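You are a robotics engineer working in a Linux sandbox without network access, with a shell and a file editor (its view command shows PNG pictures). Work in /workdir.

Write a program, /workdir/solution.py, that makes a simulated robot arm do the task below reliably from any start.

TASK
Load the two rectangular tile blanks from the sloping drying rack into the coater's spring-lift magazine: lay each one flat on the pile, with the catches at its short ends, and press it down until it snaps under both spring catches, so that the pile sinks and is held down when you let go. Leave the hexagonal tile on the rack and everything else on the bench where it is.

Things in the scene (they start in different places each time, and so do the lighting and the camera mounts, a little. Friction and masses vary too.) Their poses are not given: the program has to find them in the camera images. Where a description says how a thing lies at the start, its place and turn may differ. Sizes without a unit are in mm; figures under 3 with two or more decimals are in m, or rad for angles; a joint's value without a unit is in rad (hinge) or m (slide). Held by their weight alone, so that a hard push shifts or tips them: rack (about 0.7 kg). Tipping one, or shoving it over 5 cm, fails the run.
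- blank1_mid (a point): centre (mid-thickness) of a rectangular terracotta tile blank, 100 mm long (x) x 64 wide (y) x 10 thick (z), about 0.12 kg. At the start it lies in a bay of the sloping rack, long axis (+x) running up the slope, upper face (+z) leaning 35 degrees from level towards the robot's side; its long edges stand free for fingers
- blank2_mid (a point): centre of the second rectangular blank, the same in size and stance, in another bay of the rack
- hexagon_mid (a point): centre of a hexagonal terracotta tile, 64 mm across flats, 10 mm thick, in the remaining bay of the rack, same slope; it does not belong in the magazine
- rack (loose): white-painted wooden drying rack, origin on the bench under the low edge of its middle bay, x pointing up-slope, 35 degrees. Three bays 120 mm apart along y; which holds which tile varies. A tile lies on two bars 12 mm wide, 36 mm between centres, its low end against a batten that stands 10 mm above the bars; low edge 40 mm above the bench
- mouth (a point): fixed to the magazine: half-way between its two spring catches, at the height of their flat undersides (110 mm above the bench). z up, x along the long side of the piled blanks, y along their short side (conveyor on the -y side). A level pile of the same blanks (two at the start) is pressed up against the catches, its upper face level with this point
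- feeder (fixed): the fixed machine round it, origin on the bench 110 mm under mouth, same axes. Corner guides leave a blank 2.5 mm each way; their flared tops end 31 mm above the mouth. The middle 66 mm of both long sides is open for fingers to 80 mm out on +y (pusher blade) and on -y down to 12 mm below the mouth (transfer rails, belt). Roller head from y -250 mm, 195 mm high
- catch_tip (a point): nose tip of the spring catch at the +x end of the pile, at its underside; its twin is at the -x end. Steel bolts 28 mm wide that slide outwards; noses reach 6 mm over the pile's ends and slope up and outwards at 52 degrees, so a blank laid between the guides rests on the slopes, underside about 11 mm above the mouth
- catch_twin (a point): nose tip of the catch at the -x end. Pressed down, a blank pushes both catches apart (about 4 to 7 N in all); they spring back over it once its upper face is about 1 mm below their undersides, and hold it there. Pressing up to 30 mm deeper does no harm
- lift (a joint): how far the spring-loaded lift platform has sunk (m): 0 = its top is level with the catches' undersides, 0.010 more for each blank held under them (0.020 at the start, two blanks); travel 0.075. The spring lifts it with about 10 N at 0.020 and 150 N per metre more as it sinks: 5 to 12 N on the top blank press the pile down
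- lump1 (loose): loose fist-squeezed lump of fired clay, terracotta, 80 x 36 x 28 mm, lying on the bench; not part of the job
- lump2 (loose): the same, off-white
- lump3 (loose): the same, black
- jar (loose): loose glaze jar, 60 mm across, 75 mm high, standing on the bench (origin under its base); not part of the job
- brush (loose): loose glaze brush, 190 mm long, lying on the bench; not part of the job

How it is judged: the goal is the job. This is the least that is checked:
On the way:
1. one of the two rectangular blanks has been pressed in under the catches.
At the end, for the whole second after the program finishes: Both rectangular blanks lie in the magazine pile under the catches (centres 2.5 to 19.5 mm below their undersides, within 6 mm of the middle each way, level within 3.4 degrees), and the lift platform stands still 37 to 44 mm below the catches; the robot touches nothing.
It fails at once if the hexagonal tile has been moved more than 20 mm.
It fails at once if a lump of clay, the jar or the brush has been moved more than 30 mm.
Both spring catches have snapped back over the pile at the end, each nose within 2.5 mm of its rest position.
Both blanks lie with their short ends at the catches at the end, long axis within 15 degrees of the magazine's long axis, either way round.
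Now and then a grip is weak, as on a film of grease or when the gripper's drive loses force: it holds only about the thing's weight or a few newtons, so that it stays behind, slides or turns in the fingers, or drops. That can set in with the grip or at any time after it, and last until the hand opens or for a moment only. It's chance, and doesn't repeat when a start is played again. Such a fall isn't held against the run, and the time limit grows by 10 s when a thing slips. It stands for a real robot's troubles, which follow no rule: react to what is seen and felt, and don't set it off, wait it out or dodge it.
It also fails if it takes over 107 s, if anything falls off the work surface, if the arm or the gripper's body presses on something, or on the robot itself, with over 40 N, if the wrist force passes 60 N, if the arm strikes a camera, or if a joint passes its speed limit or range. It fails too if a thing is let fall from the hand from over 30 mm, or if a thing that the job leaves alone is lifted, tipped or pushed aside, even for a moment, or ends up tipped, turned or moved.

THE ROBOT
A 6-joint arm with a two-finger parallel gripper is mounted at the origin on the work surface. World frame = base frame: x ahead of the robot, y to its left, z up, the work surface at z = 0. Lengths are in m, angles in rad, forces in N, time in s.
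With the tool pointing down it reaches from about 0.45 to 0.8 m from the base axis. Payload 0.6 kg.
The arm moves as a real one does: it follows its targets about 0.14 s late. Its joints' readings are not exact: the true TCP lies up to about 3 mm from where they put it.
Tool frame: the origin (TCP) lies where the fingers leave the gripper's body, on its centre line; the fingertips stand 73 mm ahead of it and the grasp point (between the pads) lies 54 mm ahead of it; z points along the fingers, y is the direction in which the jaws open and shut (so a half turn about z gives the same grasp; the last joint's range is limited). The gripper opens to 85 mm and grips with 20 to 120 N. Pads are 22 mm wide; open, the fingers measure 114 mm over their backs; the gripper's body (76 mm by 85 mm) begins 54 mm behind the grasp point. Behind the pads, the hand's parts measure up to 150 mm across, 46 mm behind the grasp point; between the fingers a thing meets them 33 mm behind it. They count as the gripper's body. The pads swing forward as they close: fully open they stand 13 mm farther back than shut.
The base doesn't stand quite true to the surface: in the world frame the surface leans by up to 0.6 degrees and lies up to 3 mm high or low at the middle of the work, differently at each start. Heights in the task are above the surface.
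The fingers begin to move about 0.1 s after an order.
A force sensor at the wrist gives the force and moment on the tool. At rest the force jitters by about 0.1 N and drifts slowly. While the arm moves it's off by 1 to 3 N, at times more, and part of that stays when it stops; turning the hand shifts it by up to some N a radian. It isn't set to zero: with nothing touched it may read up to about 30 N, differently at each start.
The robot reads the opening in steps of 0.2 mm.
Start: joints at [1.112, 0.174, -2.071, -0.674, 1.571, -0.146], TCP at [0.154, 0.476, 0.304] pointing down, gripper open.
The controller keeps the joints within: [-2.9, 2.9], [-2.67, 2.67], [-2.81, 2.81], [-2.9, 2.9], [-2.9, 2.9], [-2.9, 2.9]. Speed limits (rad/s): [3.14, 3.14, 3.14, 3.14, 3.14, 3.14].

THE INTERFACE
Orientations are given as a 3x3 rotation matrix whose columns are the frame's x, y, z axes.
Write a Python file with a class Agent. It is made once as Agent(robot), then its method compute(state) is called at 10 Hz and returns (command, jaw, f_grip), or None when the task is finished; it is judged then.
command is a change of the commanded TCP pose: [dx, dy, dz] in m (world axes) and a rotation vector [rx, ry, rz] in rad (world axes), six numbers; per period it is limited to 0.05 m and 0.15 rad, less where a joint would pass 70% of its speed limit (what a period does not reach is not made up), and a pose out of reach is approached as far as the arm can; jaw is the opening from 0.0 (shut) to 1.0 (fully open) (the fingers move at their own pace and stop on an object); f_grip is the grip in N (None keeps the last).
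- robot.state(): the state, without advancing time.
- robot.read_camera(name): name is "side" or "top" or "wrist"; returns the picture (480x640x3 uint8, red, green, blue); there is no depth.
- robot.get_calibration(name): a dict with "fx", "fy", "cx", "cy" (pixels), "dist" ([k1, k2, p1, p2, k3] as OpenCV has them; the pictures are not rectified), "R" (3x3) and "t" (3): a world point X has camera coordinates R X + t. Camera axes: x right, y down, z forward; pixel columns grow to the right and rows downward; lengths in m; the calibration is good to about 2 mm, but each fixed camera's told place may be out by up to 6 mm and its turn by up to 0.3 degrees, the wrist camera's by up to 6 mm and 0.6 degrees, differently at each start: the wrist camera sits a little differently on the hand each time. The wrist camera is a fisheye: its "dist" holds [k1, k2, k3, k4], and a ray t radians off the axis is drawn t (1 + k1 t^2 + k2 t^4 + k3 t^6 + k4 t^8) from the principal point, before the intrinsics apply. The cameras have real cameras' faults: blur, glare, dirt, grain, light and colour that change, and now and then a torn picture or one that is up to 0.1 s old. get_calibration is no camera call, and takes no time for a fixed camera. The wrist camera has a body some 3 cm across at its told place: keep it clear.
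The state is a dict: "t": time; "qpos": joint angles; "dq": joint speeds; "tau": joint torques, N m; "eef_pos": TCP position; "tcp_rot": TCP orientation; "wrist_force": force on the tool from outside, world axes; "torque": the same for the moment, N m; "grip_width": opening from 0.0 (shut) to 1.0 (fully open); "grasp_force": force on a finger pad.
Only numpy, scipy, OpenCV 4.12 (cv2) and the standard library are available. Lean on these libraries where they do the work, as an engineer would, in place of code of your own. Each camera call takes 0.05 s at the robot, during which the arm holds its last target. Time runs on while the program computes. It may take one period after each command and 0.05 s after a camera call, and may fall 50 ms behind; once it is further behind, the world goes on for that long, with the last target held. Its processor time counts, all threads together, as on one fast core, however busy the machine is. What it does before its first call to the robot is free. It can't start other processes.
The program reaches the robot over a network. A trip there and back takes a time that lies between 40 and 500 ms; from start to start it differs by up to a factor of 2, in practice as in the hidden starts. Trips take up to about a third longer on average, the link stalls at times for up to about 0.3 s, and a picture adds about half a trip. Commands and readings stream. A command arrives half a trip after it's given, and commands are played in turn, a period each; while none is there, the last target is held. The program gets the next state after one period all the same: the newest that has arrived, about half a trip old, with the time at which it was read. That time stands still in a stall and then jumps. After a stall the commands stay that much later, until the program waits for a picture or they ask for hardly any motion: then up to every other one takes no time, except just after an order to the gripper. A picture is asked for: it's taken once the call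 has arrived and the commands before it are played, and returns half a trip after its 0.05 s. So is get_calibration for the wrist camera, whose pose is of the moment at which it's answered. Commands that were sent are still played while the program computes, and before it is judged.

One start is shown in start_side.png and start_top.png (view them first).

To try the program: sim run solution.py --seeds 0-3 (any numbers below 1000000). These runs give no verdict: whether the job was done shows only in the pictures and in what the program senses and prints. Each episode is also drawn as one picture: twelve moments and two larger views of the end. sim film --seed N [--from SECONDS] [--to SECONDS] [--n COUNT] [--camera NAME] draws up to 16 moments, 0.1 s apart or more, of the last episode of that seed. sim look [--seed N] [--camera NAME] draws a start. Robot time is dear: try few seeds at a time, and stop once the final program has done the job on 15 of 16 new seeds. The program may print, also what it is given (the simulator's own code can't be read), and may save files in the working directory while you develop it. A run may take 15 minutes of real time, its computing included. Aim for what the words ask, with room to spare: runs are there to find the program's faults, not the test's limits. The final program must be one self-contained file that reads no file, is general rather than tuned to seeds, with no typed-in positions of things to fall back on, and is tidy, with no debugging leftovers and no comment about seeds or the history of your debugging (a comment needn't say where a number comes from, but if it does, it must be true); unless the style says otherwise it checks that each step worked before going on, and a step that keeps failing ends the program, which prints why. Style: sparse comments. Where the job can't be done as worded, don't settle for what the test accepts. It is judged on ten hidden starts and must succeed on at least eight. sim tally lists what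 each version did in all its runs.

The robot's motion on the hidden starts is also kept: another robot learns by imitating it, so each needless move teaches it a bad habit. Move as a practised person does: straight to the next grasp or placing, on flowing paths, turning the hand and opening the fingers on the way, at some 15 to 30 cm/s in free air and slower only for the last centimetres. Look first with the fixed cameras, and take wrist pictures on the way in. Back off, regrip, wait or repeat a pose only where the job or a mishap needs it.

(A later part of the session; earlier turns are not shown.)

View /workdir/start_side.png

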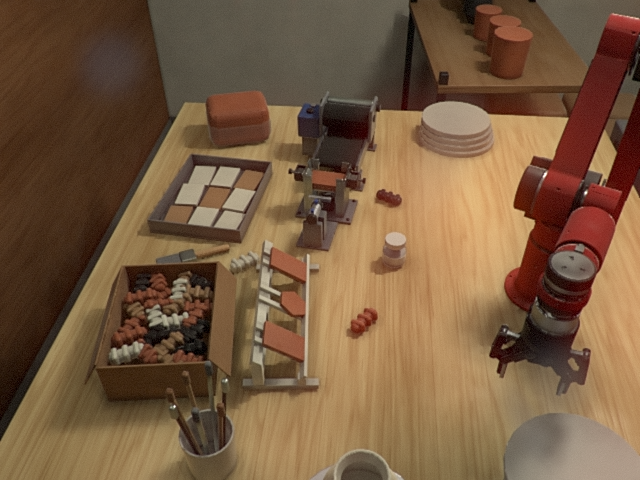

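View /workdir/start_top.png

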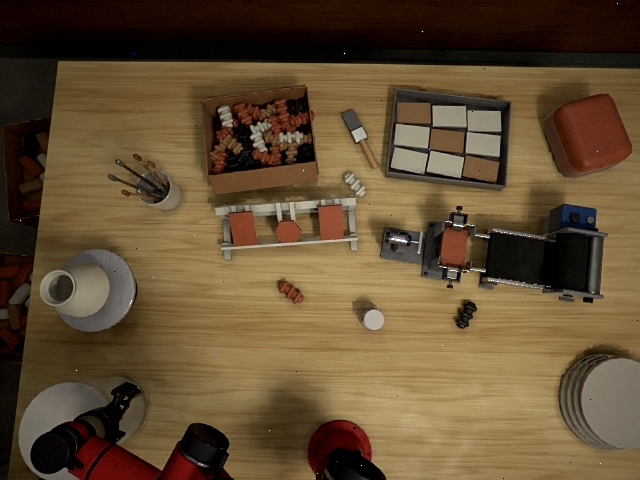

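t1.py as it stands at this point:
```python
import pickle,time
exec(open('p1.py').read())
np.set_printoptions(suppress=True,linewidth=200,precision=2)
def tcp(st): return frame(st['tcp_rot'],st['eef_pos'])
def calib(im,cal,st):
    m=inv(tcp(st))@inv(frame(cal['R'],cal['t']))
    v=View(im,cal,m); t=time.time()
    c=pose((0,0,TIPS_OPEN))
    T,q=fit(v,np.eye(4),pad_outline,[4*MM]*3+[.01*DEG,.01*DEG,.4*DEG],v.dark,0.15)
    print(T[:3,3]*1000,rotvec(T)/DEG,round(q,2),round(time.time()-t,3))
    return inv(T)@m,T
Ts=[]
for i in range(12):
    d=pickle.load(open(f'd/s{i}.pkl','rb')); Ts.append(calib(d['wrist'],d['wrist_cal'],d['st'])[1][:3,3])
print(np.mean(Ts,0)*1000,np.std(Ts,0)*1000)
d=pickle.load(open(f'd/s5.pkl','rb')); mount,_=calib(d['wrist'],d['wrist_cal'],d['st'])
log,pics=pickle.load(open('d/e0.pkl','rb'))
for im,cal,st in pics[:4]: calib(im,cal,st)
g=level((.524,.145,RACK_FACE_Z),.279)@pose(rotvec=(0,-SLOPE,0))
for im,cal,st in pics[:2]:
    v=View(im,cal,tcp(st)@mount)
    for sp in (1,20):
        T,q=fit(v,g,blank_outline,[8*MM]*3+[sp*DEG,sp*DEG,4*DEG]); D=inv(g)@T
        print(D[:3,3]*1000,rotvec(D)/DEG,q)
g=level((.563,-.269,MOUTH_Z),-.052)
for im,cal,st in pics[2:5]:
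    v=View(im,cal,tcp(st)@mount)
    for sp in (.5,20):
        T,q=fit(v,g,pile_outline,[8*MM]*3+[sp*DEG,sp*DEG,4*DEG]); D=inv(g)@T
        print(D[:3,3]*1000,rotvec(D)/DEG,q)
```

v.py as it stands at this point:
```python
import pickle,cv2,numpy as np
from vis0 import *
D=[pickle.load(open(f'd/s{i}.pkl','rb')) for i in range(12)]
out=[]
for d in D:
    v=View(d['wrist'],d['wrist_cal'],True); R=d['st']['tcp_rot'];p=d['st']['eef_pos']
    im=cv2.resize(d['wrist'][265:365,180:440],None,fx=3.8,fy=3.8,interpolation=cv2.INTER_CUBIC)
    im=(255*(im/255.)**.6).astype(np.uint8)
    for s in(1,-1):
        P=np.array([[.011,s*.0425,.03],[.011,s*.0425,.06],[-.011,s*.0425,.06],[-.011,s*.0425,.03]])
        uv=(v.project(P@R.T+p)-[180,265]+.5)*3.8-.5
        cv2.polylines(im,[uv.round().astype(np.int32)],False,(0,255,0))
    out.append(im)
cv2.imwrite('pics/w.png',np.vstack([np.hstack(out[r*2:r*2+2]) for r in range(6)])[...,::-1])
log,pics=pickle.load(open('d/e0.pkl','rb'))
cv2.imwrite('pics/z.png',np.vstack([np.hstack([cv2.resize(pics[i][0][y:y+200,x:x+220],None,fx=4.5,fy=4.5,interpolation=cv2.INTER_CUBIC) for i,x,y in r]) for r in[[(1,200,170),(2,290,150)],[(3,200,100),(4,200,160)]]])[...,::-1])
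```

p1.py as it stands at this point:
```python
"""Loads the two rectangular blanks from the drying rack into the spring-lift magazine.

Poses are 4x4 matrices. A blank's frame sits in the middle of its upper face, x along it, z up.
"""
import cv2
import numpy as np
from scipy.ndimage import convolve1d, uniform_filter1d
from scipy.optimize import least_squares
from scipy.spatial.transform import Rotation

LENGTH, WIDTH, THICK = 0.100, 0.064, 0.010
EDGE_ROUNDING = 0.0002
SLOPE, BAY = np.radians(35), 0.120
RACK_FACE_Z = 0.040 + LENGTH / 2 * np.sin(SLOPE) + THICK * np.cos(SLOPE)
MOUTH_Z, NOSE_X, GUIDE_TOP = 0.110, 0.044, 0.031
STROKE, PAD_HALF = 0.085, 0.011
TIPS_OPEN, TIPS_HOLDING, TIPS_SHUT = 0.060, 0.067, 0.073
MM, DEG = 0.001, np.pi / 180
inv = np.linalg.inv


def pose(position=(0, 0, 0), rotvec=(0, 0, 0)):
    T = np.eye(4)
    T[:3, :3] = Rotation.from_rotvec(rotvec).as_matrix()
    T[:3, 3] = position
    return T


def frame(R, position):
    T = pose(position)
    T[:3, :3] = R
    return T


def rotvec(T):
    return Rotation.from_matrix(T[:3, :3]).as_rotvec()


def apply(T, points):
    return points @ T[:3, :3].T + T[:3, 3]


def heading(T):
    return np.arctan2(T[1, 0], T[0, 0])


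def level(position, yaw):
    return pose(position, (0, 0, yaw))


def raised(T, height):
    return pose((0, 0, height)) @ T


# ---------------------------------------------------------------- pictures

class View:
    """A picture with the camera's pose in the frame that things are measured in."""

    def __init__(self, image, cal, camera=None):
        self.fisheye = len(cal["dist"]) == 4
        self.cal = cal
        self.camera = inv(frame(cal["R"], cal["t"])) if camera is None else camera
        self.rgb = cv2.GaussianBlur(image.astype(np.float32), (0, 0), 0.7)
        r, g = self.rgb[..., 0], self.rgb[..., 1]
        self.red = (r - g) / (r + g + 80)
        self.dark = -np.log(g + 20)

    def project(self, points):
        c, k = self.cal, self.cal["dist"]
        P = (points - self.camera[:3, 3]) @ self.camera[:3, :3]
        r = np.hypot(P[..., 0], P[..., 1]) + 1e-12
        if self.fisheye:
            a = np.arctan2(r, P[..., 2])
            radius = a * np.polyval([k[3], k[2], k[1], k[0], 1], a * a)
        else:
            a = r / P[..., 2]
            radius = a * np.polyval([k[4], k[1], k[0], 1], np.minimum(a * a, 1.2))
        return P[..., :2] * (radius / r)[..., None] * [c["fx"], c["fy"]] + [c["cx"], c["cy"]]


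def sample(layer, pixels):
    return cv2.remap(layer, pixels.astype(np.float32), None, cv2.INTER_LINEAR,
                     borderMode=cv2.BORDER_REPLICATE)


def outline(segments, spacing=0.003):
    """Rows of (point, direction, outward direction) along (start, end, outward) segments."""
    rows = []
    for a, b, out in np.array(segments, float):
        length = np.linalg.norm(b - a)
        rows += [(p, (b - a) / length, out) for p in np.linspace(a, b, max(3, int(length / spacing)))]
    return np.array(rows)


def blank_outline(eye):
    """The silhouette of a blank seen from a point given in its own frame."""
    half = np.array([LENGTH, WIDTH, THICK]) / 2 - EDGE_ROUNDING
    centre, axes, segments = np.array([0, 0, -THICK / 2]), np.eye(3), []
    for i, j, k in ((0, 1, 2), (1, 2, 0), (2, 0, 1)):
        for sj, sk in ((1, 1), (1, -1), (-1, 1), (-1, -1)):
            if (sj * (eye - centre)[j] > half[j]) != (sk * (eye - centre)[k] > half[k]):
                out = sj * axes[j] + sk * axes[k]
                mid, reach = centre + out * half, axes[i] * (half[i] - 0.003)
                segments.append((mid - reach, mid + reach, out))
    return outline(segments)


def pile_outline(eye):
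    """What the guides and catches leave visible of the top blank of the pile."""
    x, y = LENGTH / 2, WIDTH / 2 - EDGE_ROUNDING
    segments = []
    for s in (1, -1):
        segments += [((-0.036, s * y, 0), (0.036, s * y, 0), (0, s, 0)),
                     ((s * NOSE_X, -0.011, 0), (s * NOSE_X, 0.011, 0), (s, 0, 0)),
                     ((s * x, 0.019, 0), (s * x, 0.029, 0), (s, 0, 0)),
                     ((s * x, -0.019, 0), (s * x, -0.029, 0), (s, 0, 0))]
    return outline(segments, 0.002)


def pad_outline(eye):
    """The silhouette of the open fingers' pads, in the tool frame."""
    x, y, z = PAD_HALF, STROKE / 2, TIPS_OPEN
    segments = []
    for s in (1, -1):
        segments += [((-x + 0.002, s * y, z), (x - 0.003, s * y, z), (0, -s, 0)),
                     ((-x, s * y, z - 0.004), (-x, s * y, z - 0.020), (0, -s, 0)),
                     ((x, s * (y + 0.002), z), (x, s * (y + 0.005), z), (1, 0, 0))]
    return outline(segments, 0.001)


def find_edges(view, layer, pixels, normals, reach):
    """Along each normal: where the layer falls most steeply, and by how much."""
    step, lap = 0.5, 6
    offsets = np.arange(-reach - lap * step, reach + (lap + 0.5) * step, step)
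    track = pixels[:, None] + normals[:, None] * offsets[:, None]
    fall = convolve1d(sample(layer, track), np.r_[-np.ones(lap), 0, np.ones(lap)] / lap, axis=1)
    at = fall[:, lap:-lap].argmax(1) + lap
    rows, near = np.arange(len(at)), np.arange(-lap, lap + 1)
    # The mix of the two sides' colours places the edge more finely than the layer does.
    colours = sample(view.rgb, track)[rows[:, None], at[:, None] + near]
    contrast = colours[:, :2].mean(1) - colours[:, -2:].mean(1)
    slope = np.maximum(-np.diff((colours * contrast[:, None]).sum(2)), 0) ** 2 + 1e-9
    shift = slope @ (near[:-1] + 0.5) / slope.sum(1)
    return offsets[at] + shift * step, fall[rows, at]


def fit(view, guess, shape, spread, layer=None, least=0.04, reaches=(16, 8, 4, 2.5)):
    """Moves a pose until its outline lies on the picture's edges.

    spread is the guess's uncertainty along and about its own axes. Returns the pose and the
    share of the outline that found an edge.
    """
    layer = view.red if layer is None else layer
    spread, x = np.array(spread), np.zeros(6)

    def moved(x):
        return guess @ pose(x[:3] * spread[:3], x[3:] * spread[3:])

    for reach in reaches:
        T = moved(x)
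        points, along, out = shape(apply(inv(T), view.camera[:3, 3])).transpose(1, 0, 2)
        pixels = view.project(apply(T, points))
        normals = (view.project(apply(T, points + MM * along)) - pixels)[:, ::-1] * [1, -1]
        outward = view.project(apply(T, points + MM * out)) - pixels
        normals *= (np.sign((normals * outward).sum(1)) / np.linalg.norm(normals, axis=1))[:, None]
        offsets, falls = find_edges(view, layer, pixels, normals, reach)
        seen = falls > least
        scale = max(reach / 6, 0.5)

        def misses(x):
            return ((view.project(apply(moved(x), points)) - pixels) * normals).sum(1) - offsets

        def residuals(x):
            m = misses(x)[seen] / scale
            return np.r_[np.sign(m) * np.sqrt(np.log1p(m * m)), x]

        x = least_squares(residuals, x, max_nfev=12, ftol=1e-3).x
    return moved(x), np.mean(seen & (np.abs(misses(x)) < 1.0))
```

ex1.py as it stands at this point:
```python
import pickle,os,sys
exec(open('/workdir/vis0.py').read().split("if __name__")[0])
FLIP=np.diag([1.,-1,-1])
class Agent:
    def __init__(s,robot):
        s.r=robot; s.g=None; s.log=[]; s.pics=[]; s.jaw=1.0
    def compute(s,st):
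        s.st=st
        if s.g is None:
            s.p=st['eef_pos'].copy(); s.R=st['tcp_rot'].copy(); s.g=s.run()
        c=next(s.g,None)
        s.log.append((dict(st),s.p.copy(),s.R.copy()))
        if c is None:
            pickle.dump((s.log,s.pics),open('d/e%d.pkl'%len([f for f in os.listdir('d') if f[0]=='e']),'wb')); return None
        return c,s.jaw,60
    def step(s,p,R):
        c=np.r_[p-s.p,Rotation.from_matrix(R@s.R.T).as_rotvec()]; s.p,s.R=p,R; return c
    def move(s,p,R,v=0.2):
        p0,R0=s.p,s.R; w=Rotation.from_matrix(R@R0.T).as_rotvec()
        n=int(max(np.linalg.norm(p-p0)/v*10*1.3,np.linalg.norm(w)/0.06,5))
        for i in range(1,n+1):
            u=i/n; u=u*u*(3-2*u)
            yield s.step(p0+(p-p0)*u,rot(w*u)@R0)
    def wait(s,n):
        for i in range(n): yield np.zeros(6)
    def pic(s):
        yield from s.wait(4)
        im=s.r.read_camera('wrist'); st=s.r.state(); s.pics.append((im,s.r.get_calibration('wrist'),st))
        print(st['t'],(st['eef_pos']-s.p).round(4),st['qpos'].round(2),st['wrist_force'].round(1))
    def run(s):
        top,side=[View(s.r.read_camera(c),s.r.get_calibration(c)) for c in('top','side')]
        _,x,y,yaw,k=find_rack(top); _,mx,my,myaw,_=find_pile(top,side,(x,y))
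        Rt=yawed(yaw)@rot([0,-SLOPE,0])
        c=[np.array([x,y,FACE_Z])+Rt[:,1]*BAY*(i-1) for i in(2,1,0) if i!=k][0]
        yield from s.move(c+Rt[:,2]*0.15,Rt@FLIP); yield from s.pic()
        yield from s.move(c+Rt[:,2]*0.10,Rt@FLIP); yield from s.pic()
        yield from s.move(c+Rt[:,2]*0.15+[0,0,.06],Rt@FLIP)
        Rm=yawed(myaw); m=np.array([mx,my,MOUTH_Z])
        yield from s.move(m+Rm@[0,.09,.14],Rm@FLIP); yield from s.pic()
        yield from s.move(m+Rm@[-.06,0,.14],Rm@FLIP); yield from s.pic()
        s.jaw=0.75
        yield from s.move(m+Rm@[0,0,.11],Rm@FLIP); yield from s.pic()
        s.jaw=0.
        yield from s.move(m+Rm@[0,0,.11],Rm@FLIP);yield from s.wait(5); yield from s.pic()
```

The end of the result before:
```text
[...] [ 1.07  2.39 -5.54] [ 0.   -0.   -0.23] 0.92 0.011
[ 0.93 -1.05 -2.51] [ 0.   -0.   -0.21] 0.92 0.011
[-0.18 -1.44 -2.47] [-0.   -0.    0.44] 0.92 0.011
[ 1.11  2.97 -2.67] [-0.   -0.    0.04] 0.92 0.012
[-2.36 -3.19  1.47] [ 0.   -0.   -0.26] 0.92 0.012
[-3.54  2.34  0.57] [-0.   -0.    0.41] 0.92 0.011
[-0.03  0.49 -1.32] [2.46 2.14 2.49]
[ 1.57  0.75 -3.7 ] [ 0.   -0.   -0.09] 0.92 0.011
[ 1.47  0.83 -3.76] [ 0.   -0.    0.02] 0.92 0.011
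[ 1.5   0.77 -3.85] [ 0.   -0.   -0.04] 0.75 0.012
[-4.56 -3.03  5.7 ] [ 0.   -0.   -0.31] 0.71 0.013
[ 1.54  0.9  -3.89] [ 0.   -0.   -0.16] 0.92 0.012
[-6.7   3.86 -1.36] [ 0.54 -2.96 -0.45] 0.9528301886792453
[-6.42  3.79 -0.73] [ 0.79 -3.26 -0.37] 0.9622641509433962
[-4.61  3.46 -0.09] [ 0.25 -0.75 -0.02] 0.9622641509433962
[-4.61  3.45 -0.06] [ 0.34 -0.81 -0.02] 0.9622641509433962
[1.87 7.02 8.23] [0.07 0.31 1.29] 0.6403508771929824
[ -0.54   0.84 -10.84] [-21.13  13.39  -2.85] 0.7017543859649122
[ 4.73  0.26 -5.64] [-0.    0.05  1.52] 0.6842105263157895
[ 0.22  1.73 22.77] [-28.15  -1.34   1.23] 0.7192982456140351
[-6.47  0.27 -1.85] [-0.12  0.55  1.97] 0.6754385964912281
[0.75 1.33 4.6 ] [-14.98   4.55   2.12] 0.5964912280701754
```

```bash
cd /workdir; cat > dbg.py <<'E'
def overlay(v,T,shape,size=620,layer=None):
    pts,along,out=shape(apply(inv(T),v.camera[:3,3])).transpose(1,0,2)
    px=v.project(apply(T,pts)); c=(px.max(0)+px.min(0))/2; h=max((px.max(0)-px.min(0)).max()/2*1.35,30); s=size/(2*h)
    M=np.array([[s,0,size/2-s*c[0]],[0,s,size/2-s*c[1]]])
    im=cv2.warpAffine(np.clip(v.rgb if layer is None else np.dstack([layer]*3),0,255).astype(np.uint8),M,(size,size),flags=cv2.INTER_CUBIC)
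    for p in px@M[:,:2].T+M[:,2]: cv2.circle(im,tuple(int(round(a)) for a in p),1,(0,255,0),-1)
    return im
def sheet(ims,n,name='pics/w.png'):
    ims=list(ims)
    while len(ims)%n: ims.append(ims[0]*0)
    cv2.imwrite(name,np.vstack([np.hstack(ims[i:i+n]) for i in range(0,len(ims),n)])[...,::-1])
E
cat >> t1.py <<'E'
exec(open('dbg.py').read())
o=[];o2=[]
for i,(im,cal,st) in enumerate(pics[:5]):
    v=View(im,cal,tcp(st)@mount)
    g,sh=(level((.524,.145,RACK_FACE_Z),.279)@pose(rotvec=(0,-SLOPE,0)),blank_outline) if i<2 else (level((.563,-.269,MOUTH_Z),-.052),pile_outline)
    T,q=fit(v,g,sh,[8*MM]*3+[.5*DEG,.5*DEG,4*DEG]); o.append(overlay(v,T,sh))
    if i>1:o2.append(overlay(v,T,sh,layer=v.red*900))
sheet(o+o[:1]+o2,3)
E
python3 t1.py >/dev/null
```

View /workdir/pics/w.png

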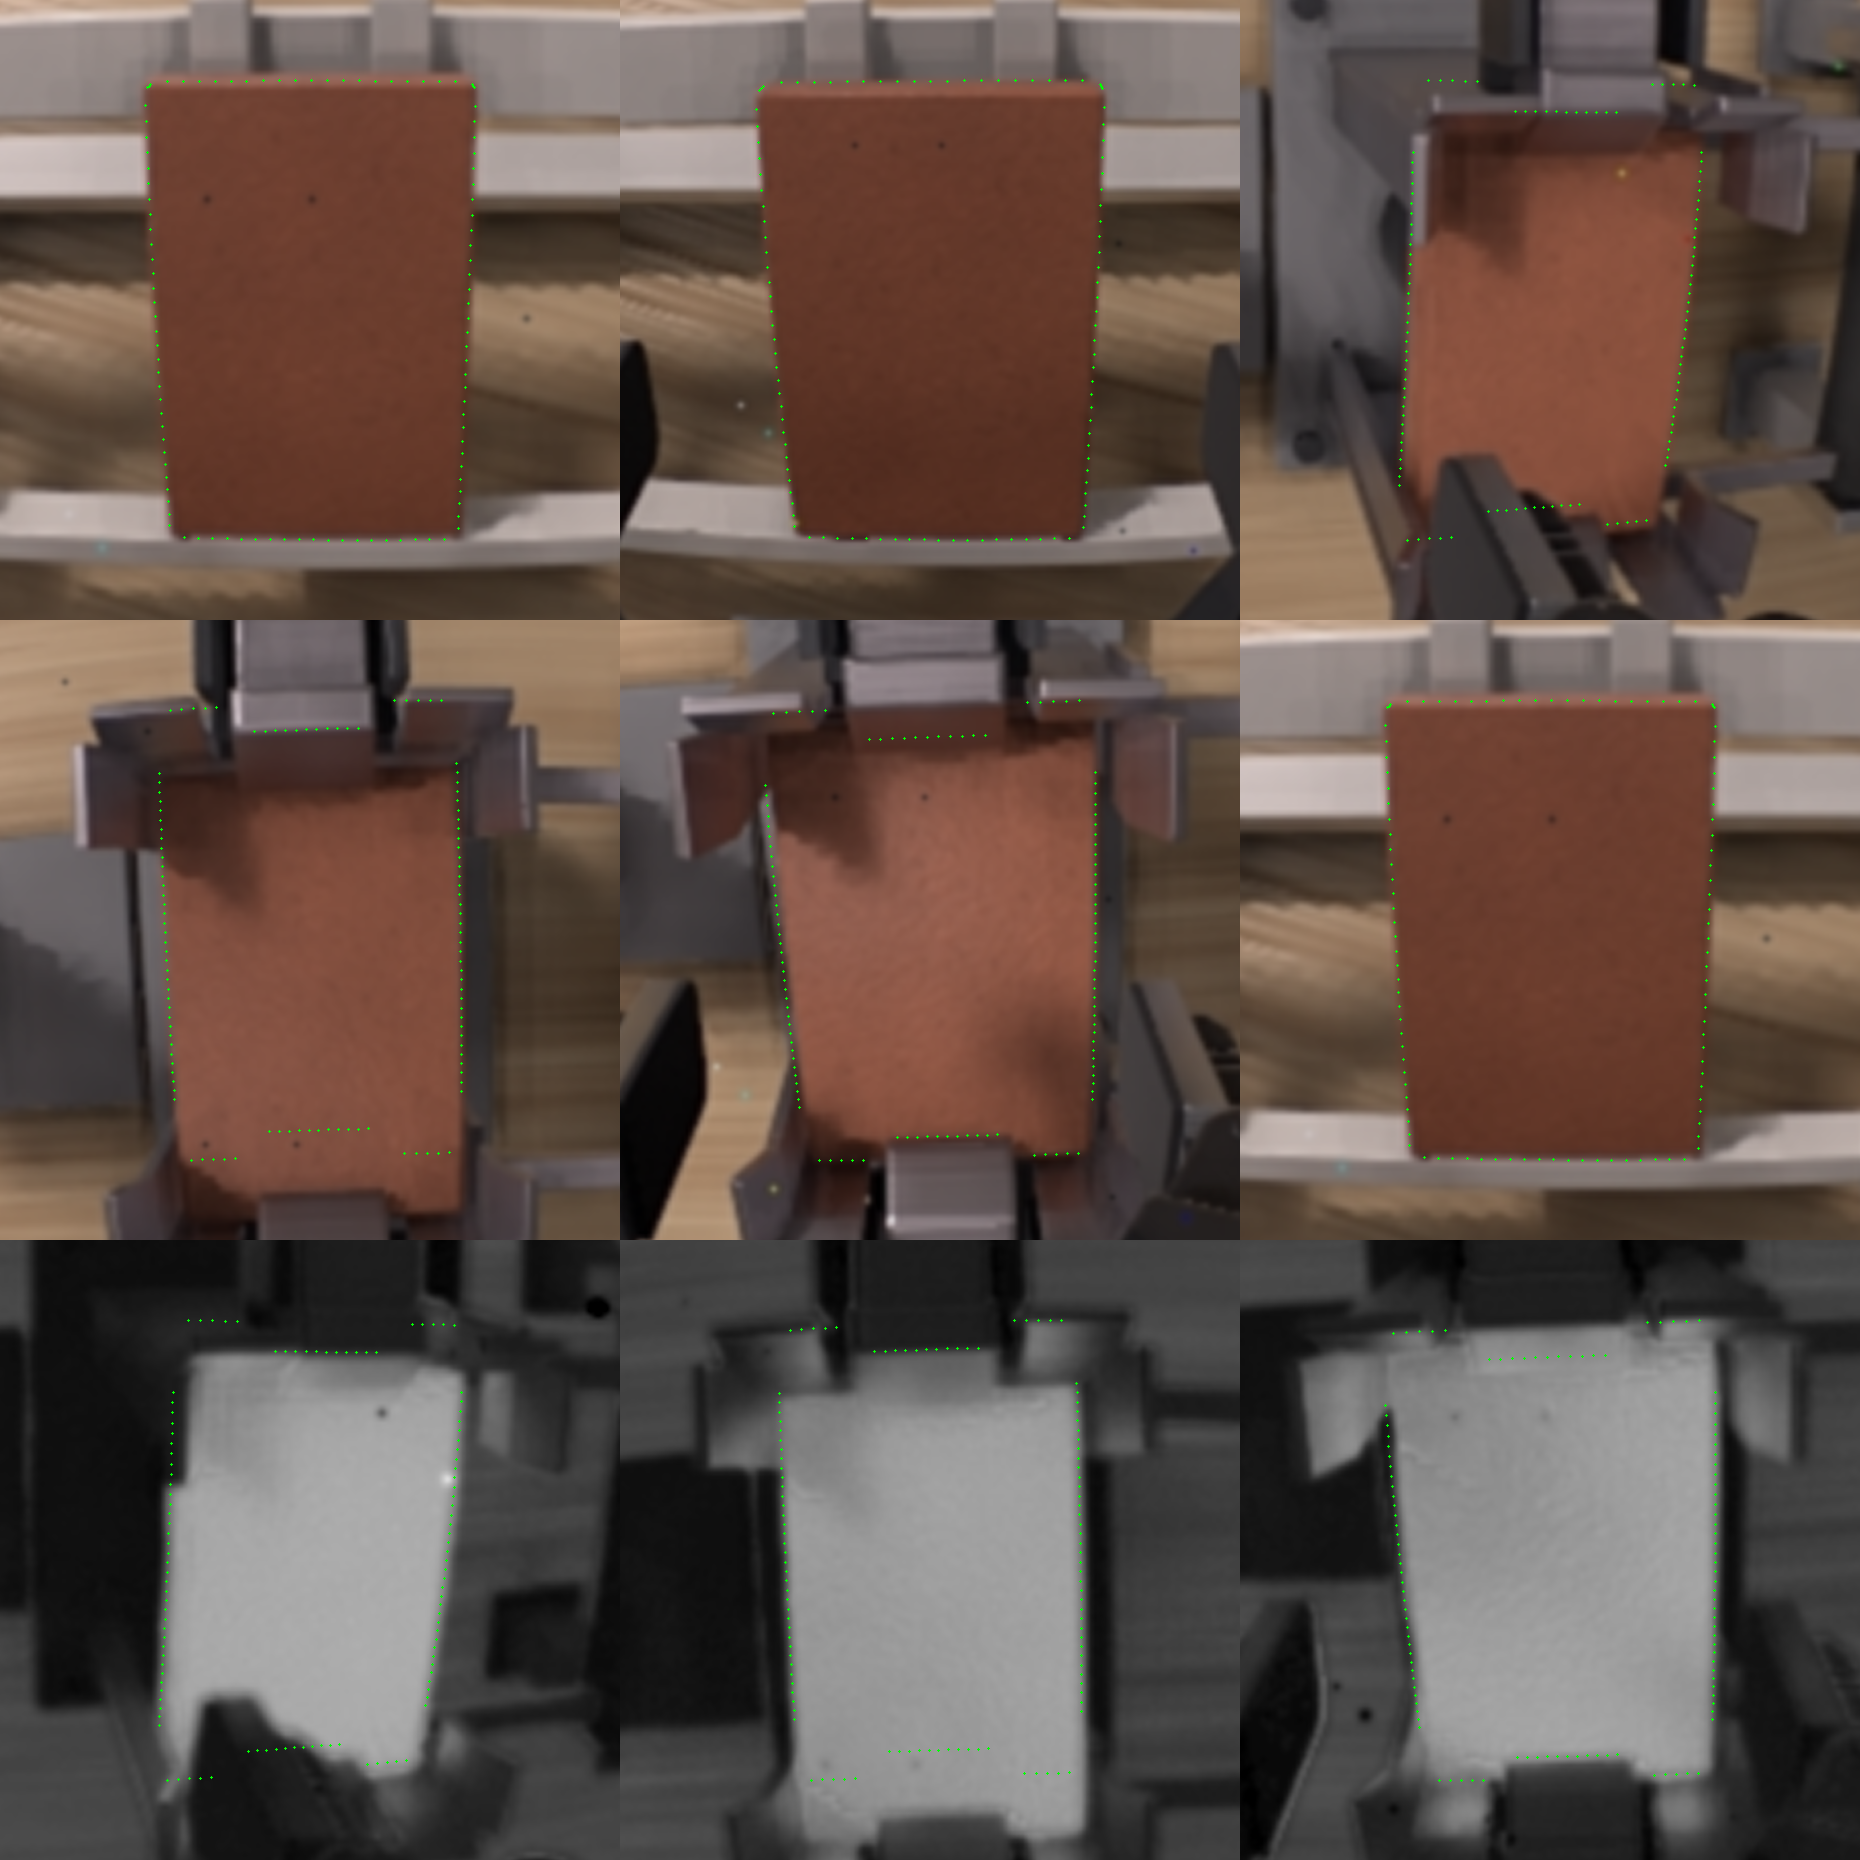

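```bash
cd /workdir; cat > t2.py <<'E'
import pickle,time
exec(open('p1.py').read());exec(open('dbg.py').read())
np.set_printoptions(suppress=True,linewidth=200,precision=2)
def tcp(st): return frame(st['tcp_rot'],st['eef_pos'])
def calib(im,cal,st):
    m=inv(tcp(st))@inv(frame(cal['R'],cal['t']))
    v=View(im,cal,m)
    T,q=fit(v,np.eye(4),pad_outline,[4*MM]*3+[.01*DEG,.01*DEG,.4*DEG],v.dark,0.15)
    return inv(T)@m
d=pickle.load(open(f'd/s5.pkl','rb')); mount=calib(d['wrist'],d['wrist_cal'],d['st'])
log,pics=pickle.load(open('d/e0.pkl','rb'))
g=level((.563,-.269,MOUTH_Z),-.052)@pose((-.008,0,-.003),(0,0,1.7*DEG))
o=[]
for z in (0.0,0.02):
 for im,cal,st in pics[2:5]:
    v=View(im,cal,tcp(st)@mount); print(apply(inv(g),v.camera[:3,3])*1000)
    xs=np.arange(120,-120,-.25)*MM; ys=np.arange(70,-90,-.25)*MM
    X=np.stack(np.broadcast_arrays(xs[:,None],ys[None],z),-1)
    a=(255*(sample(v.rgb,v.project(apply(g,X)))/255)**.7).astype(np.uint8)
    a[::40,::4]=(0,255,0);a[::4,::40]=(0,255,0);a[480]=(0,255,255);a[:,280]=(0,255,255)
    o.append(a)
sheet(o,3)
E
python3 t2.py
```

View /workdir/pics/w.png

```text
[ 84.95  83.39 217.61]
[ 22.69  -4.65 217.97]
[ 82.31  -6.97 188.32]
[ 84.95  83.39 217.61]
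[ 22.69  -4.65 217.97]
[ 82.31  -6.97 188.32]
```

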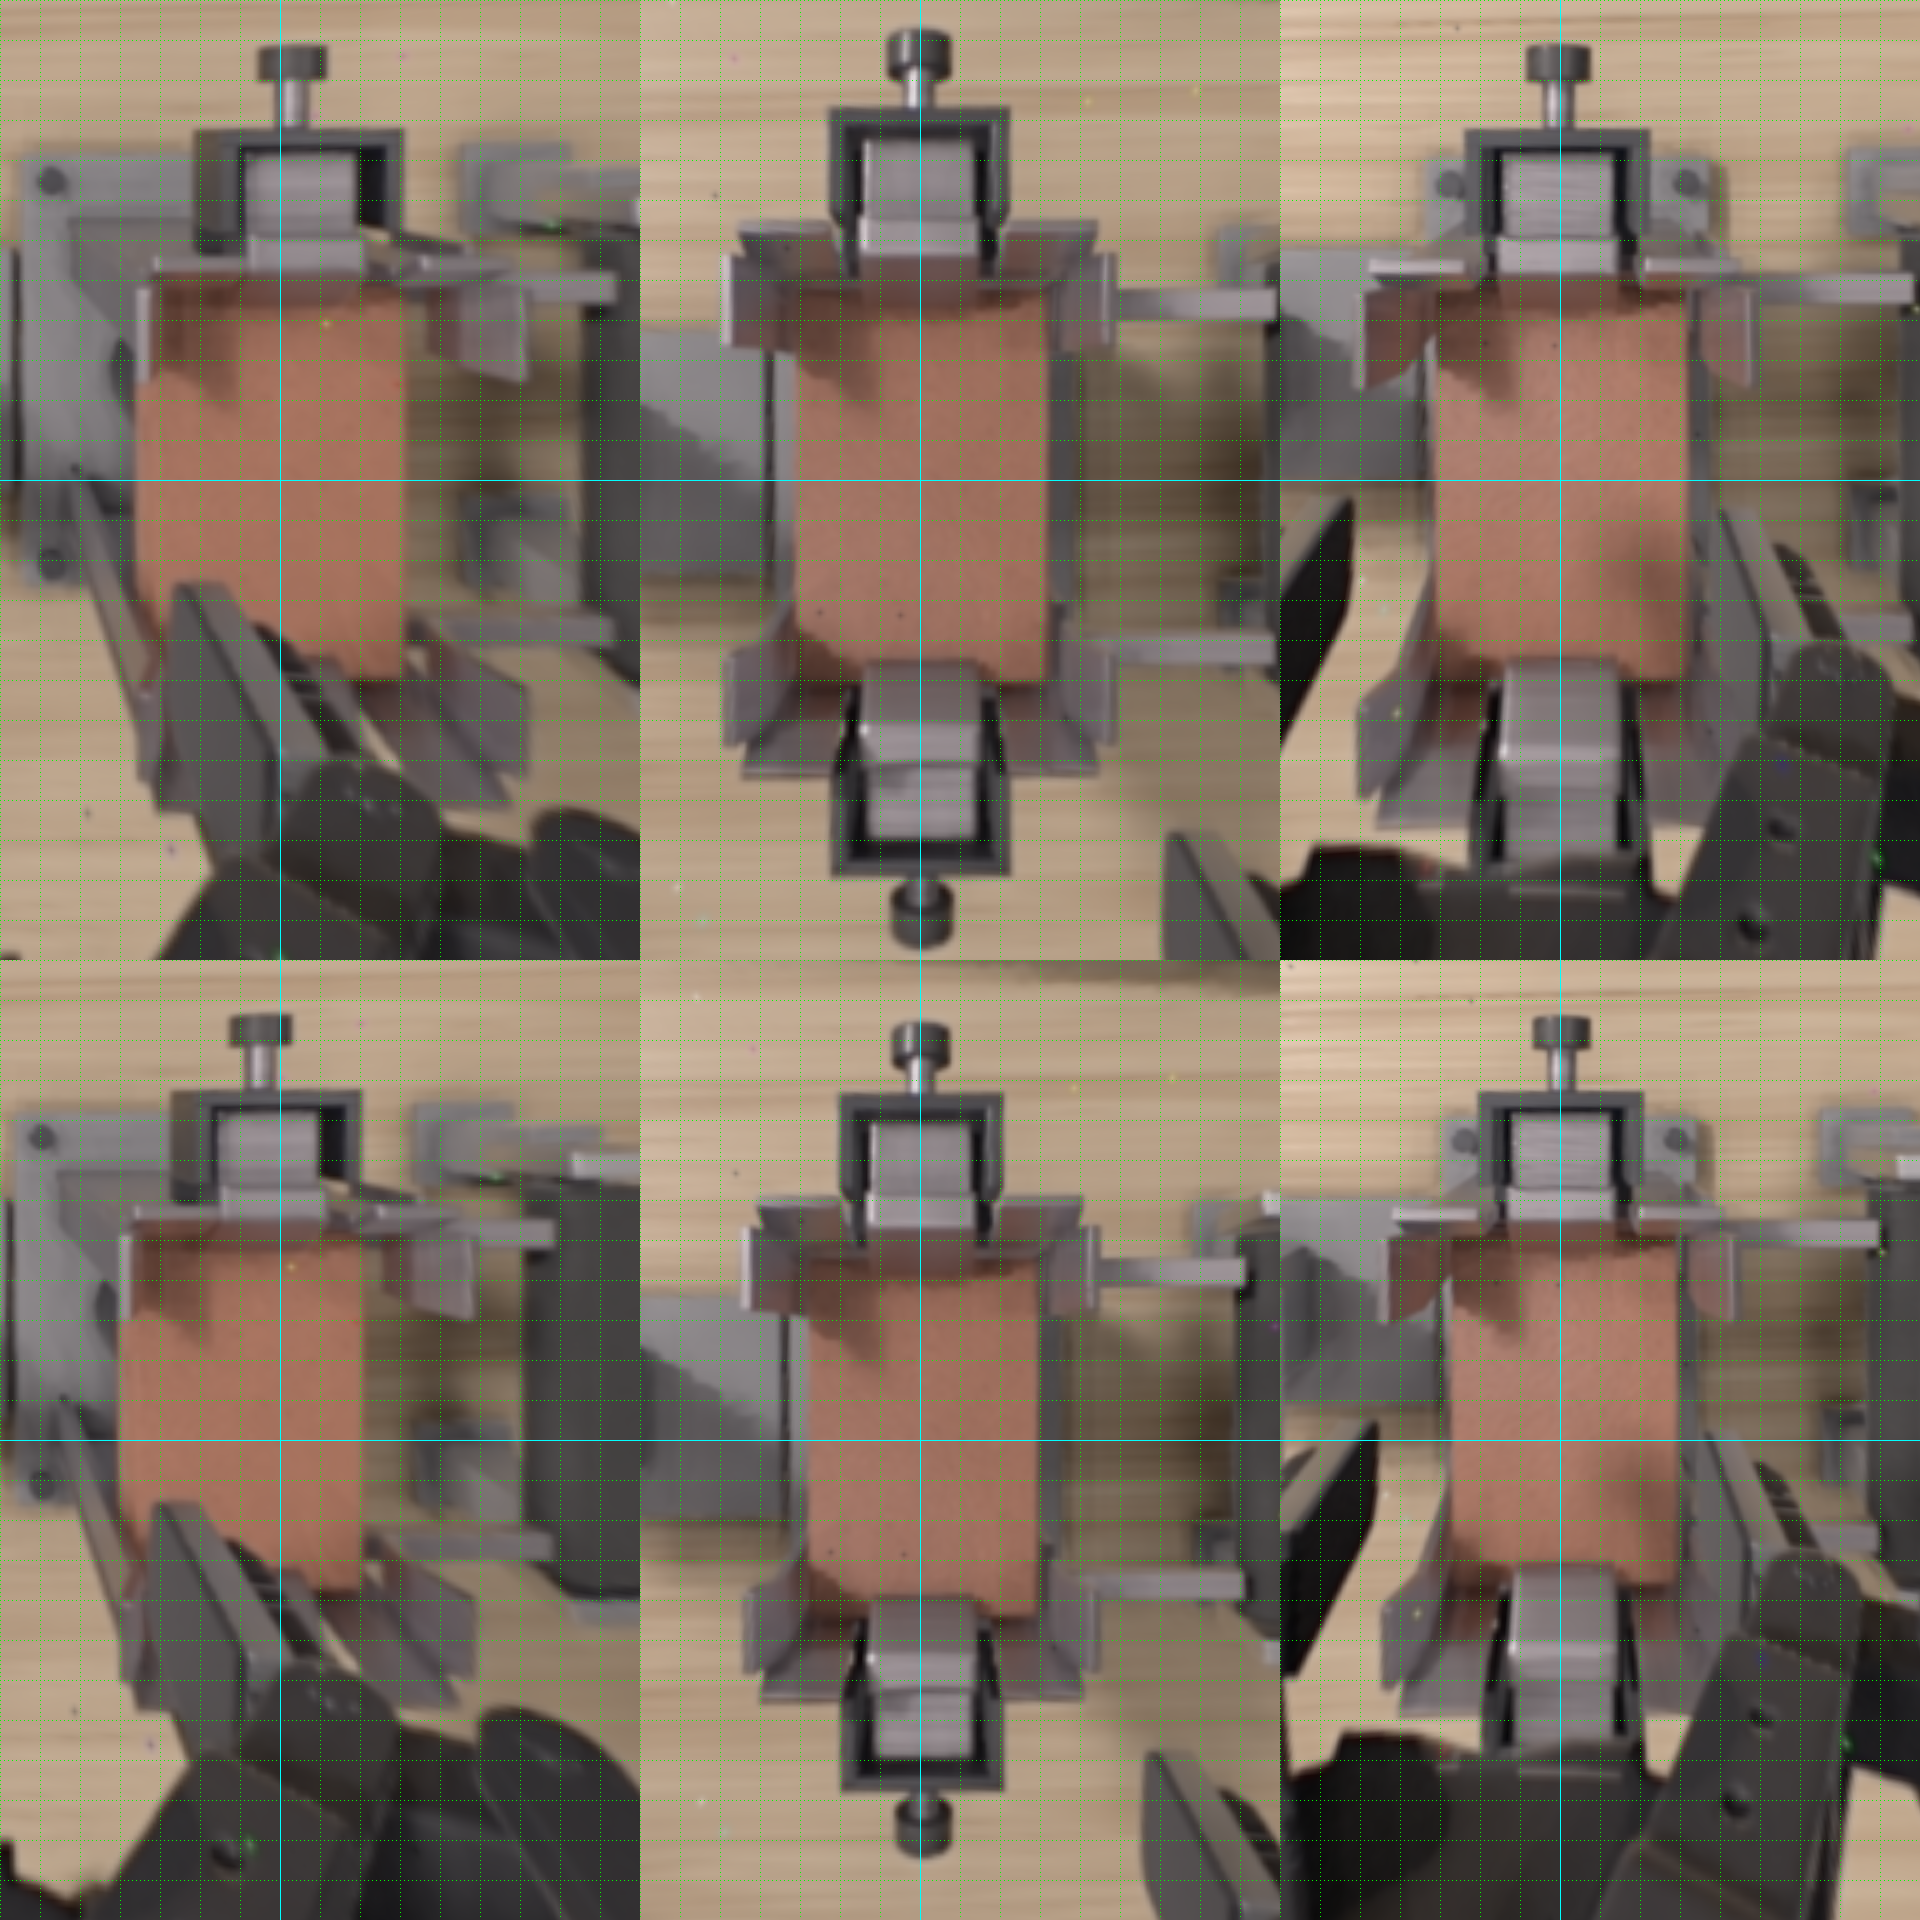

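```bash
cd /workdir; python3 - <<'E'
s=open('p1.py').read()
s=s.replace('''        self.red = (r - g) / (r + g + 80)
        self.dark = -np.log(g + 20)
''','''        self.red = (r - g) / (r + g + 80)
        self.dark = -0.25 * np.log(g + 20)
        self.layers = cv2.merge([self.red, -self.red, self.dark])
''')
s=s.replace("inv = np.linalg.inv\n","RED, GREY, DARK = range(3)\ninv = np.linalg.inv\n")
a=s.index('def outline'); 
s=s[:a]+'''def outline(segments, spacing):
    """Points, directions, outward directions and inner shades along (start, end, outward, shade)."""
    rows = []
    for a, b, out, shade in segments:
        span = np.subtract(b, a)
        length = np.linalg.norm(span)
        rows += [(p, span / length, out, shade) for p in np.linspace(a, b, max(3, int(length / spacing)))]
    return [np.array(column) for column in zip(*rows)]


def blank_outline(eye):
    """The silhouette of a blank seen from a point given in its own frame."""
    half = np.array([LENGTH, WIDTH, THICK]) / 2 - EDGE_ROUNDING
    centre, axes, segments = np.array([0, 0, -THICK / 2]), np.eye(3), []
    for i, j, k in ((0, 1, 2), (1, 2, 0), (2, 0, 1)):
        for sj, sk in ((1, 1), (1, -1), (-1, 1), (-1, -1)):
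            if (sj * (eye - centre)[j] > half[j]) != (sk * (eye - centre)[k] > half[k]):
                out = sj * axes[j] + sk * axes[k]
                mid, reach = centre + out * half, axes[i] * (half[i] - 0.003)
                segments.append((mid - reach, mid + reach, out, RED))
    return outline(segments, 0.003)


def long_sides(reach=0.033):
    y = WIDTH / 2 - EDGE_ROUNDING
    return [((-reach, s * y, 0), (reach, s * y, 0), (0, s, 0), RED) for s in (1, -1)]


def pile_outline(eye):
    """The sides of the pile's top blank between the guides, whose steel mirrors its ends."""
    return outline(long_sides(), 0.002)


def magazine_outline(eye):
    """The pile's sides, the far catch's housing and the transfer rails, in the mouth's frame."""
    (x, y, z), (wall, bolt), (rail, rail_z) = HOUSING, HOUSING_WALL, RAIL
    segments = long_sides()
    for s in (1, -1):
        segments += [((x, s * 0.007, z), (x, s * 0.018, z), (1, 0, 0), DARK),
                     ((x - 0.018, s * y, z), (x - 0.003, s * y, z), (0, s, 0), DARK),
                     ((wall, s * 0.001, bolt), (wall, s * 0.010, bolt), (-1, 0, 0), DARK),
                     ((s * rail, -0.062, rail_z), (s * rail, -0.084, rail_z), (s, 0, 0), GREY)]
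    return outline(segments, 0.0015)


def pad_outline(eye):
    """The silhouette of the open fingers' pads, in the tool frame."""
    x, y, z = PAD_HALF, STROKE / 2, TIPS_OPEN
    segments = []
    for s in (1, -1):
        segments += [((-x + 0.002, s * y, z), (x - 0.003, s * y, z), (0, -s, 0), DARK),
                     ((-x, s * y, z - 0.004), (-x, s * y, z - 0.018), (0, -s, 0), DARK),
                     ((x, s * (y + 0.002), z), (x, s * (y + 0.005), z), (1, 0, 0), DARK)]
    return outline(segments, 0.001)


def find_edges(view, shades, pixels, normals, reach):
    """Along each normal: where the inner shade ends, and whether it clearly does."""
    step, lap = 0.5, 5
    offsets = np.arange(-reach - lap * step, reach + (lap + 0.5) * step, step)
    track = pixels[:, None] + normals[:, None] * offsets[:, None]
    rows, near = np.arange(len(pixels)), np.arange(-lap, lap + 1)
    profile = sample(view.layers, track)[rows, :, shades]
    fall = convolve1d(profile, np.r_[-np.ones(lap), 0, np.ones(lap)] / lap, axis=1)
    at = fall[:, lap:-lap].argmax(1) + lap
    # Blur shifts an edge in a ratio of colours, so it is finally placed in a linear mix of them.
    colours = sample(view.rgb, track)[rows[:, None], at[:, None] + near]
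    r, g = colours[..., 0] + 20, colours[..., 1] + 20
    mix = np.choose(shades[:, None], [r - g * r[:, -1:] / g[:, -1:], g * r[:, :1] / g[:, :1] - r, -g])
    slope = np.maximum(-np.diff(mix), 0) ** 2 + 1e-9
    shift = slope @ (near[:-1] + 0.5) / slope.sum(1)
    return offsets[at] + shift * step, fall[rows, at] > np.choose(shades, [0.035, 0.015, 0.035])


def fit(view, guess, shape, spread, reaches=(16, 8, 4, 2.5)):
    """Moves a pose until its outline lies on the picture's edges.

    spread is the guess's uncertainty in mm along and in degrees about its own axes.
    Returns the pose and the share of the outline that lies on an edge.
    """
    x = np.zeros(6)

    def moved(x):
        return guess @ pose(x[:3] * spread[:3] * MM, x[3:] * spread[3:] * DEG)

    for reach in reaches:
        T = moved(x)
        points, along, out, shades = shape(apply(inv(T), view.camera[:3, 3]))
        pixels = view.project(apply(T, points))
        normals = (view.project(apply(T, points + MM * along)) - pixels)[:, ::-1] * [1, -1]
        outward = view.project(apply(T, points + MM * out)) - pixels
        normals *= (np.sign((normals * outward).sum(1)) / np.linalg.norm(normals, axis=1))[:, None]
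        offsets, seen = find_edges(view, shades, pixels, normals, reach)

        def misses(x):
            return ((view.project(apply(moved(x), points)) - pixels) * normals).sum(1) - offsets

        def residuals(x):
            m = misses(x)[seen] / max(reach / 6, 0.5)
            return np.r_[np.sign(m) * np.sqrt(np.log1p(m * m)), x]

        x = least_squares(residuals, x, max_nfev=12, ftol=1e-3).x
    return moved(x), np.mean(seen & (np.abs(misses(x)) < 1.0))


def best_fit(view, guesses, shape, spread, reaches):
    return max((fit(view, g, shape, spread, reaches) for g in guesses), key=lambda found: found[1])


def measure_mouth(view, guess):
    sides, _ = fit(view, guess, pile_outline, (0.1, 8, 4, 0.3, 0.3, 4))
    guesses = [sides @ pose((x * MM, 0, 0)) for x in range(-18, 19, 4)]
    mouth, _ = best_fit(view, guesses, magazine_outline, (4, 2, 2, 0.3, 0.3, 1), (3,))
    return fit(view, level(mouth[:3, 3], heading(mouth)), magazine_outline, (4, 4, 4, 0.3, 0.3, 2), (3, 2))


'''
s=s.replace("STROKE, PAD","HOUSING, HOUSING_WALL, RAIL = (0.0872, 0.0205, 0.019), (0.0823, 0.012), (0.0493, -0.012)\nSTROKE, PAD")
open('p1.py','w').write(s)
s=open('dbg.py').read().replace("pts,along,out=","pts,along,out,_=").replace(".transpose(1,0,2)","")
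open('dbg.py','w').write(s)
e=open('ex1.py').read()
a=e.index("        Rt=yawed")
e=e[:a]+'''        im=s.r.read_camera('wrist'); s.pics.append((im,s.r.get_calibration('wrist'),s.r.state()))
        Rm=yawed(myaw); m=np.array([mx,my,MOUTH_Z]); s.pics.append((m,myaw))
        yield from s.move(m+Rm@[-.11,.01,.125],Rm@FLIP,.3); yield from s.pic()
        s.p,s.R=s.r.state()['eef_pos'],s.r.state()['tcp_rot']
        yield from s.move(m+Rm@[-.076,.009,.125],Rm@FLIP); yield from s.pic()
        yield from s.move(m+Rm@[-.02,.009,.125],Rm@FLIP); yield from s.pic()
        s.jaw=0.
        yield from s.move(m+Rm@[0,0,.083],Rm@FLIP);yield from s.wait(3)
        for i in range(22): yield s.step(s.p-[0,0,.001],s.R)
        yield from s.wait(5)
'''
e=e.replace("'d/e%d.pkl'%len([f for f in os.listdir('d') if f[0]=='e'])","'d/m%d.pkl'%int(abs(s.pics[1][0][0]*1e6+s.pics[1][0][1]*1e3))")
open('ex2.py','w').write(e)
E
sim run ex2.py --seeds 20-23 | grep -v '^    '; ls d
```

```text
seed 20: ran (13.36 s, 1.01 s of it while the program computed)
  peaks (forces smoothed over 0.04 s; joint_speed as a share of its limit): {'wrist_N': 9.01, 'joint_speed': 0.44}
  printed:
seed 21: ran (13.22 s, 1.05 s of it while the program computed)
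  peaks (forces smoothed over 0.04 s; joint_speed as a share of its limit): {'wrist_N': 9.25, 'joint_speed': 0.31}
  printed:
seed 22: ran (13.34 s, 1.1 s of it while the program computed)
  peaks (forces smoothed over 0.04 s; joint_speed as a share of its limit): {'wrist_N': 8.7, 'joint_speed': 0.43}
  printed:
seed 23: ran (13.02 s, 1.01 s of it while the program computed)
  peaks (forces smoothed over 0.04 s; joint_speed as a share of its limit): {'wrist_N': 9.16, 'joint_speed': 0.39}
  printed:
seed 20 drawn, picture: /workdir/pics/film_17_20.png
seed 21 drawn, picture: /workdir/pics/film_17_21.png
seed 22 drawn, picture: /workdir/pics/film_17_22.png
seed 23 drawn, picture: /workdir/pics/film_17_23.png
4 run
e0.pkl
m415788.pkl
m445644.pkl
m469761.pkl
m592782.pkl
s0.pkl
s1.pkl
s10.pkl
s11.pkl
s2.pkl
s3.pkl
s4.pkl
s5.pkl
s6.pkl
s7.pkl
s8.pkl
s9.pkl
```

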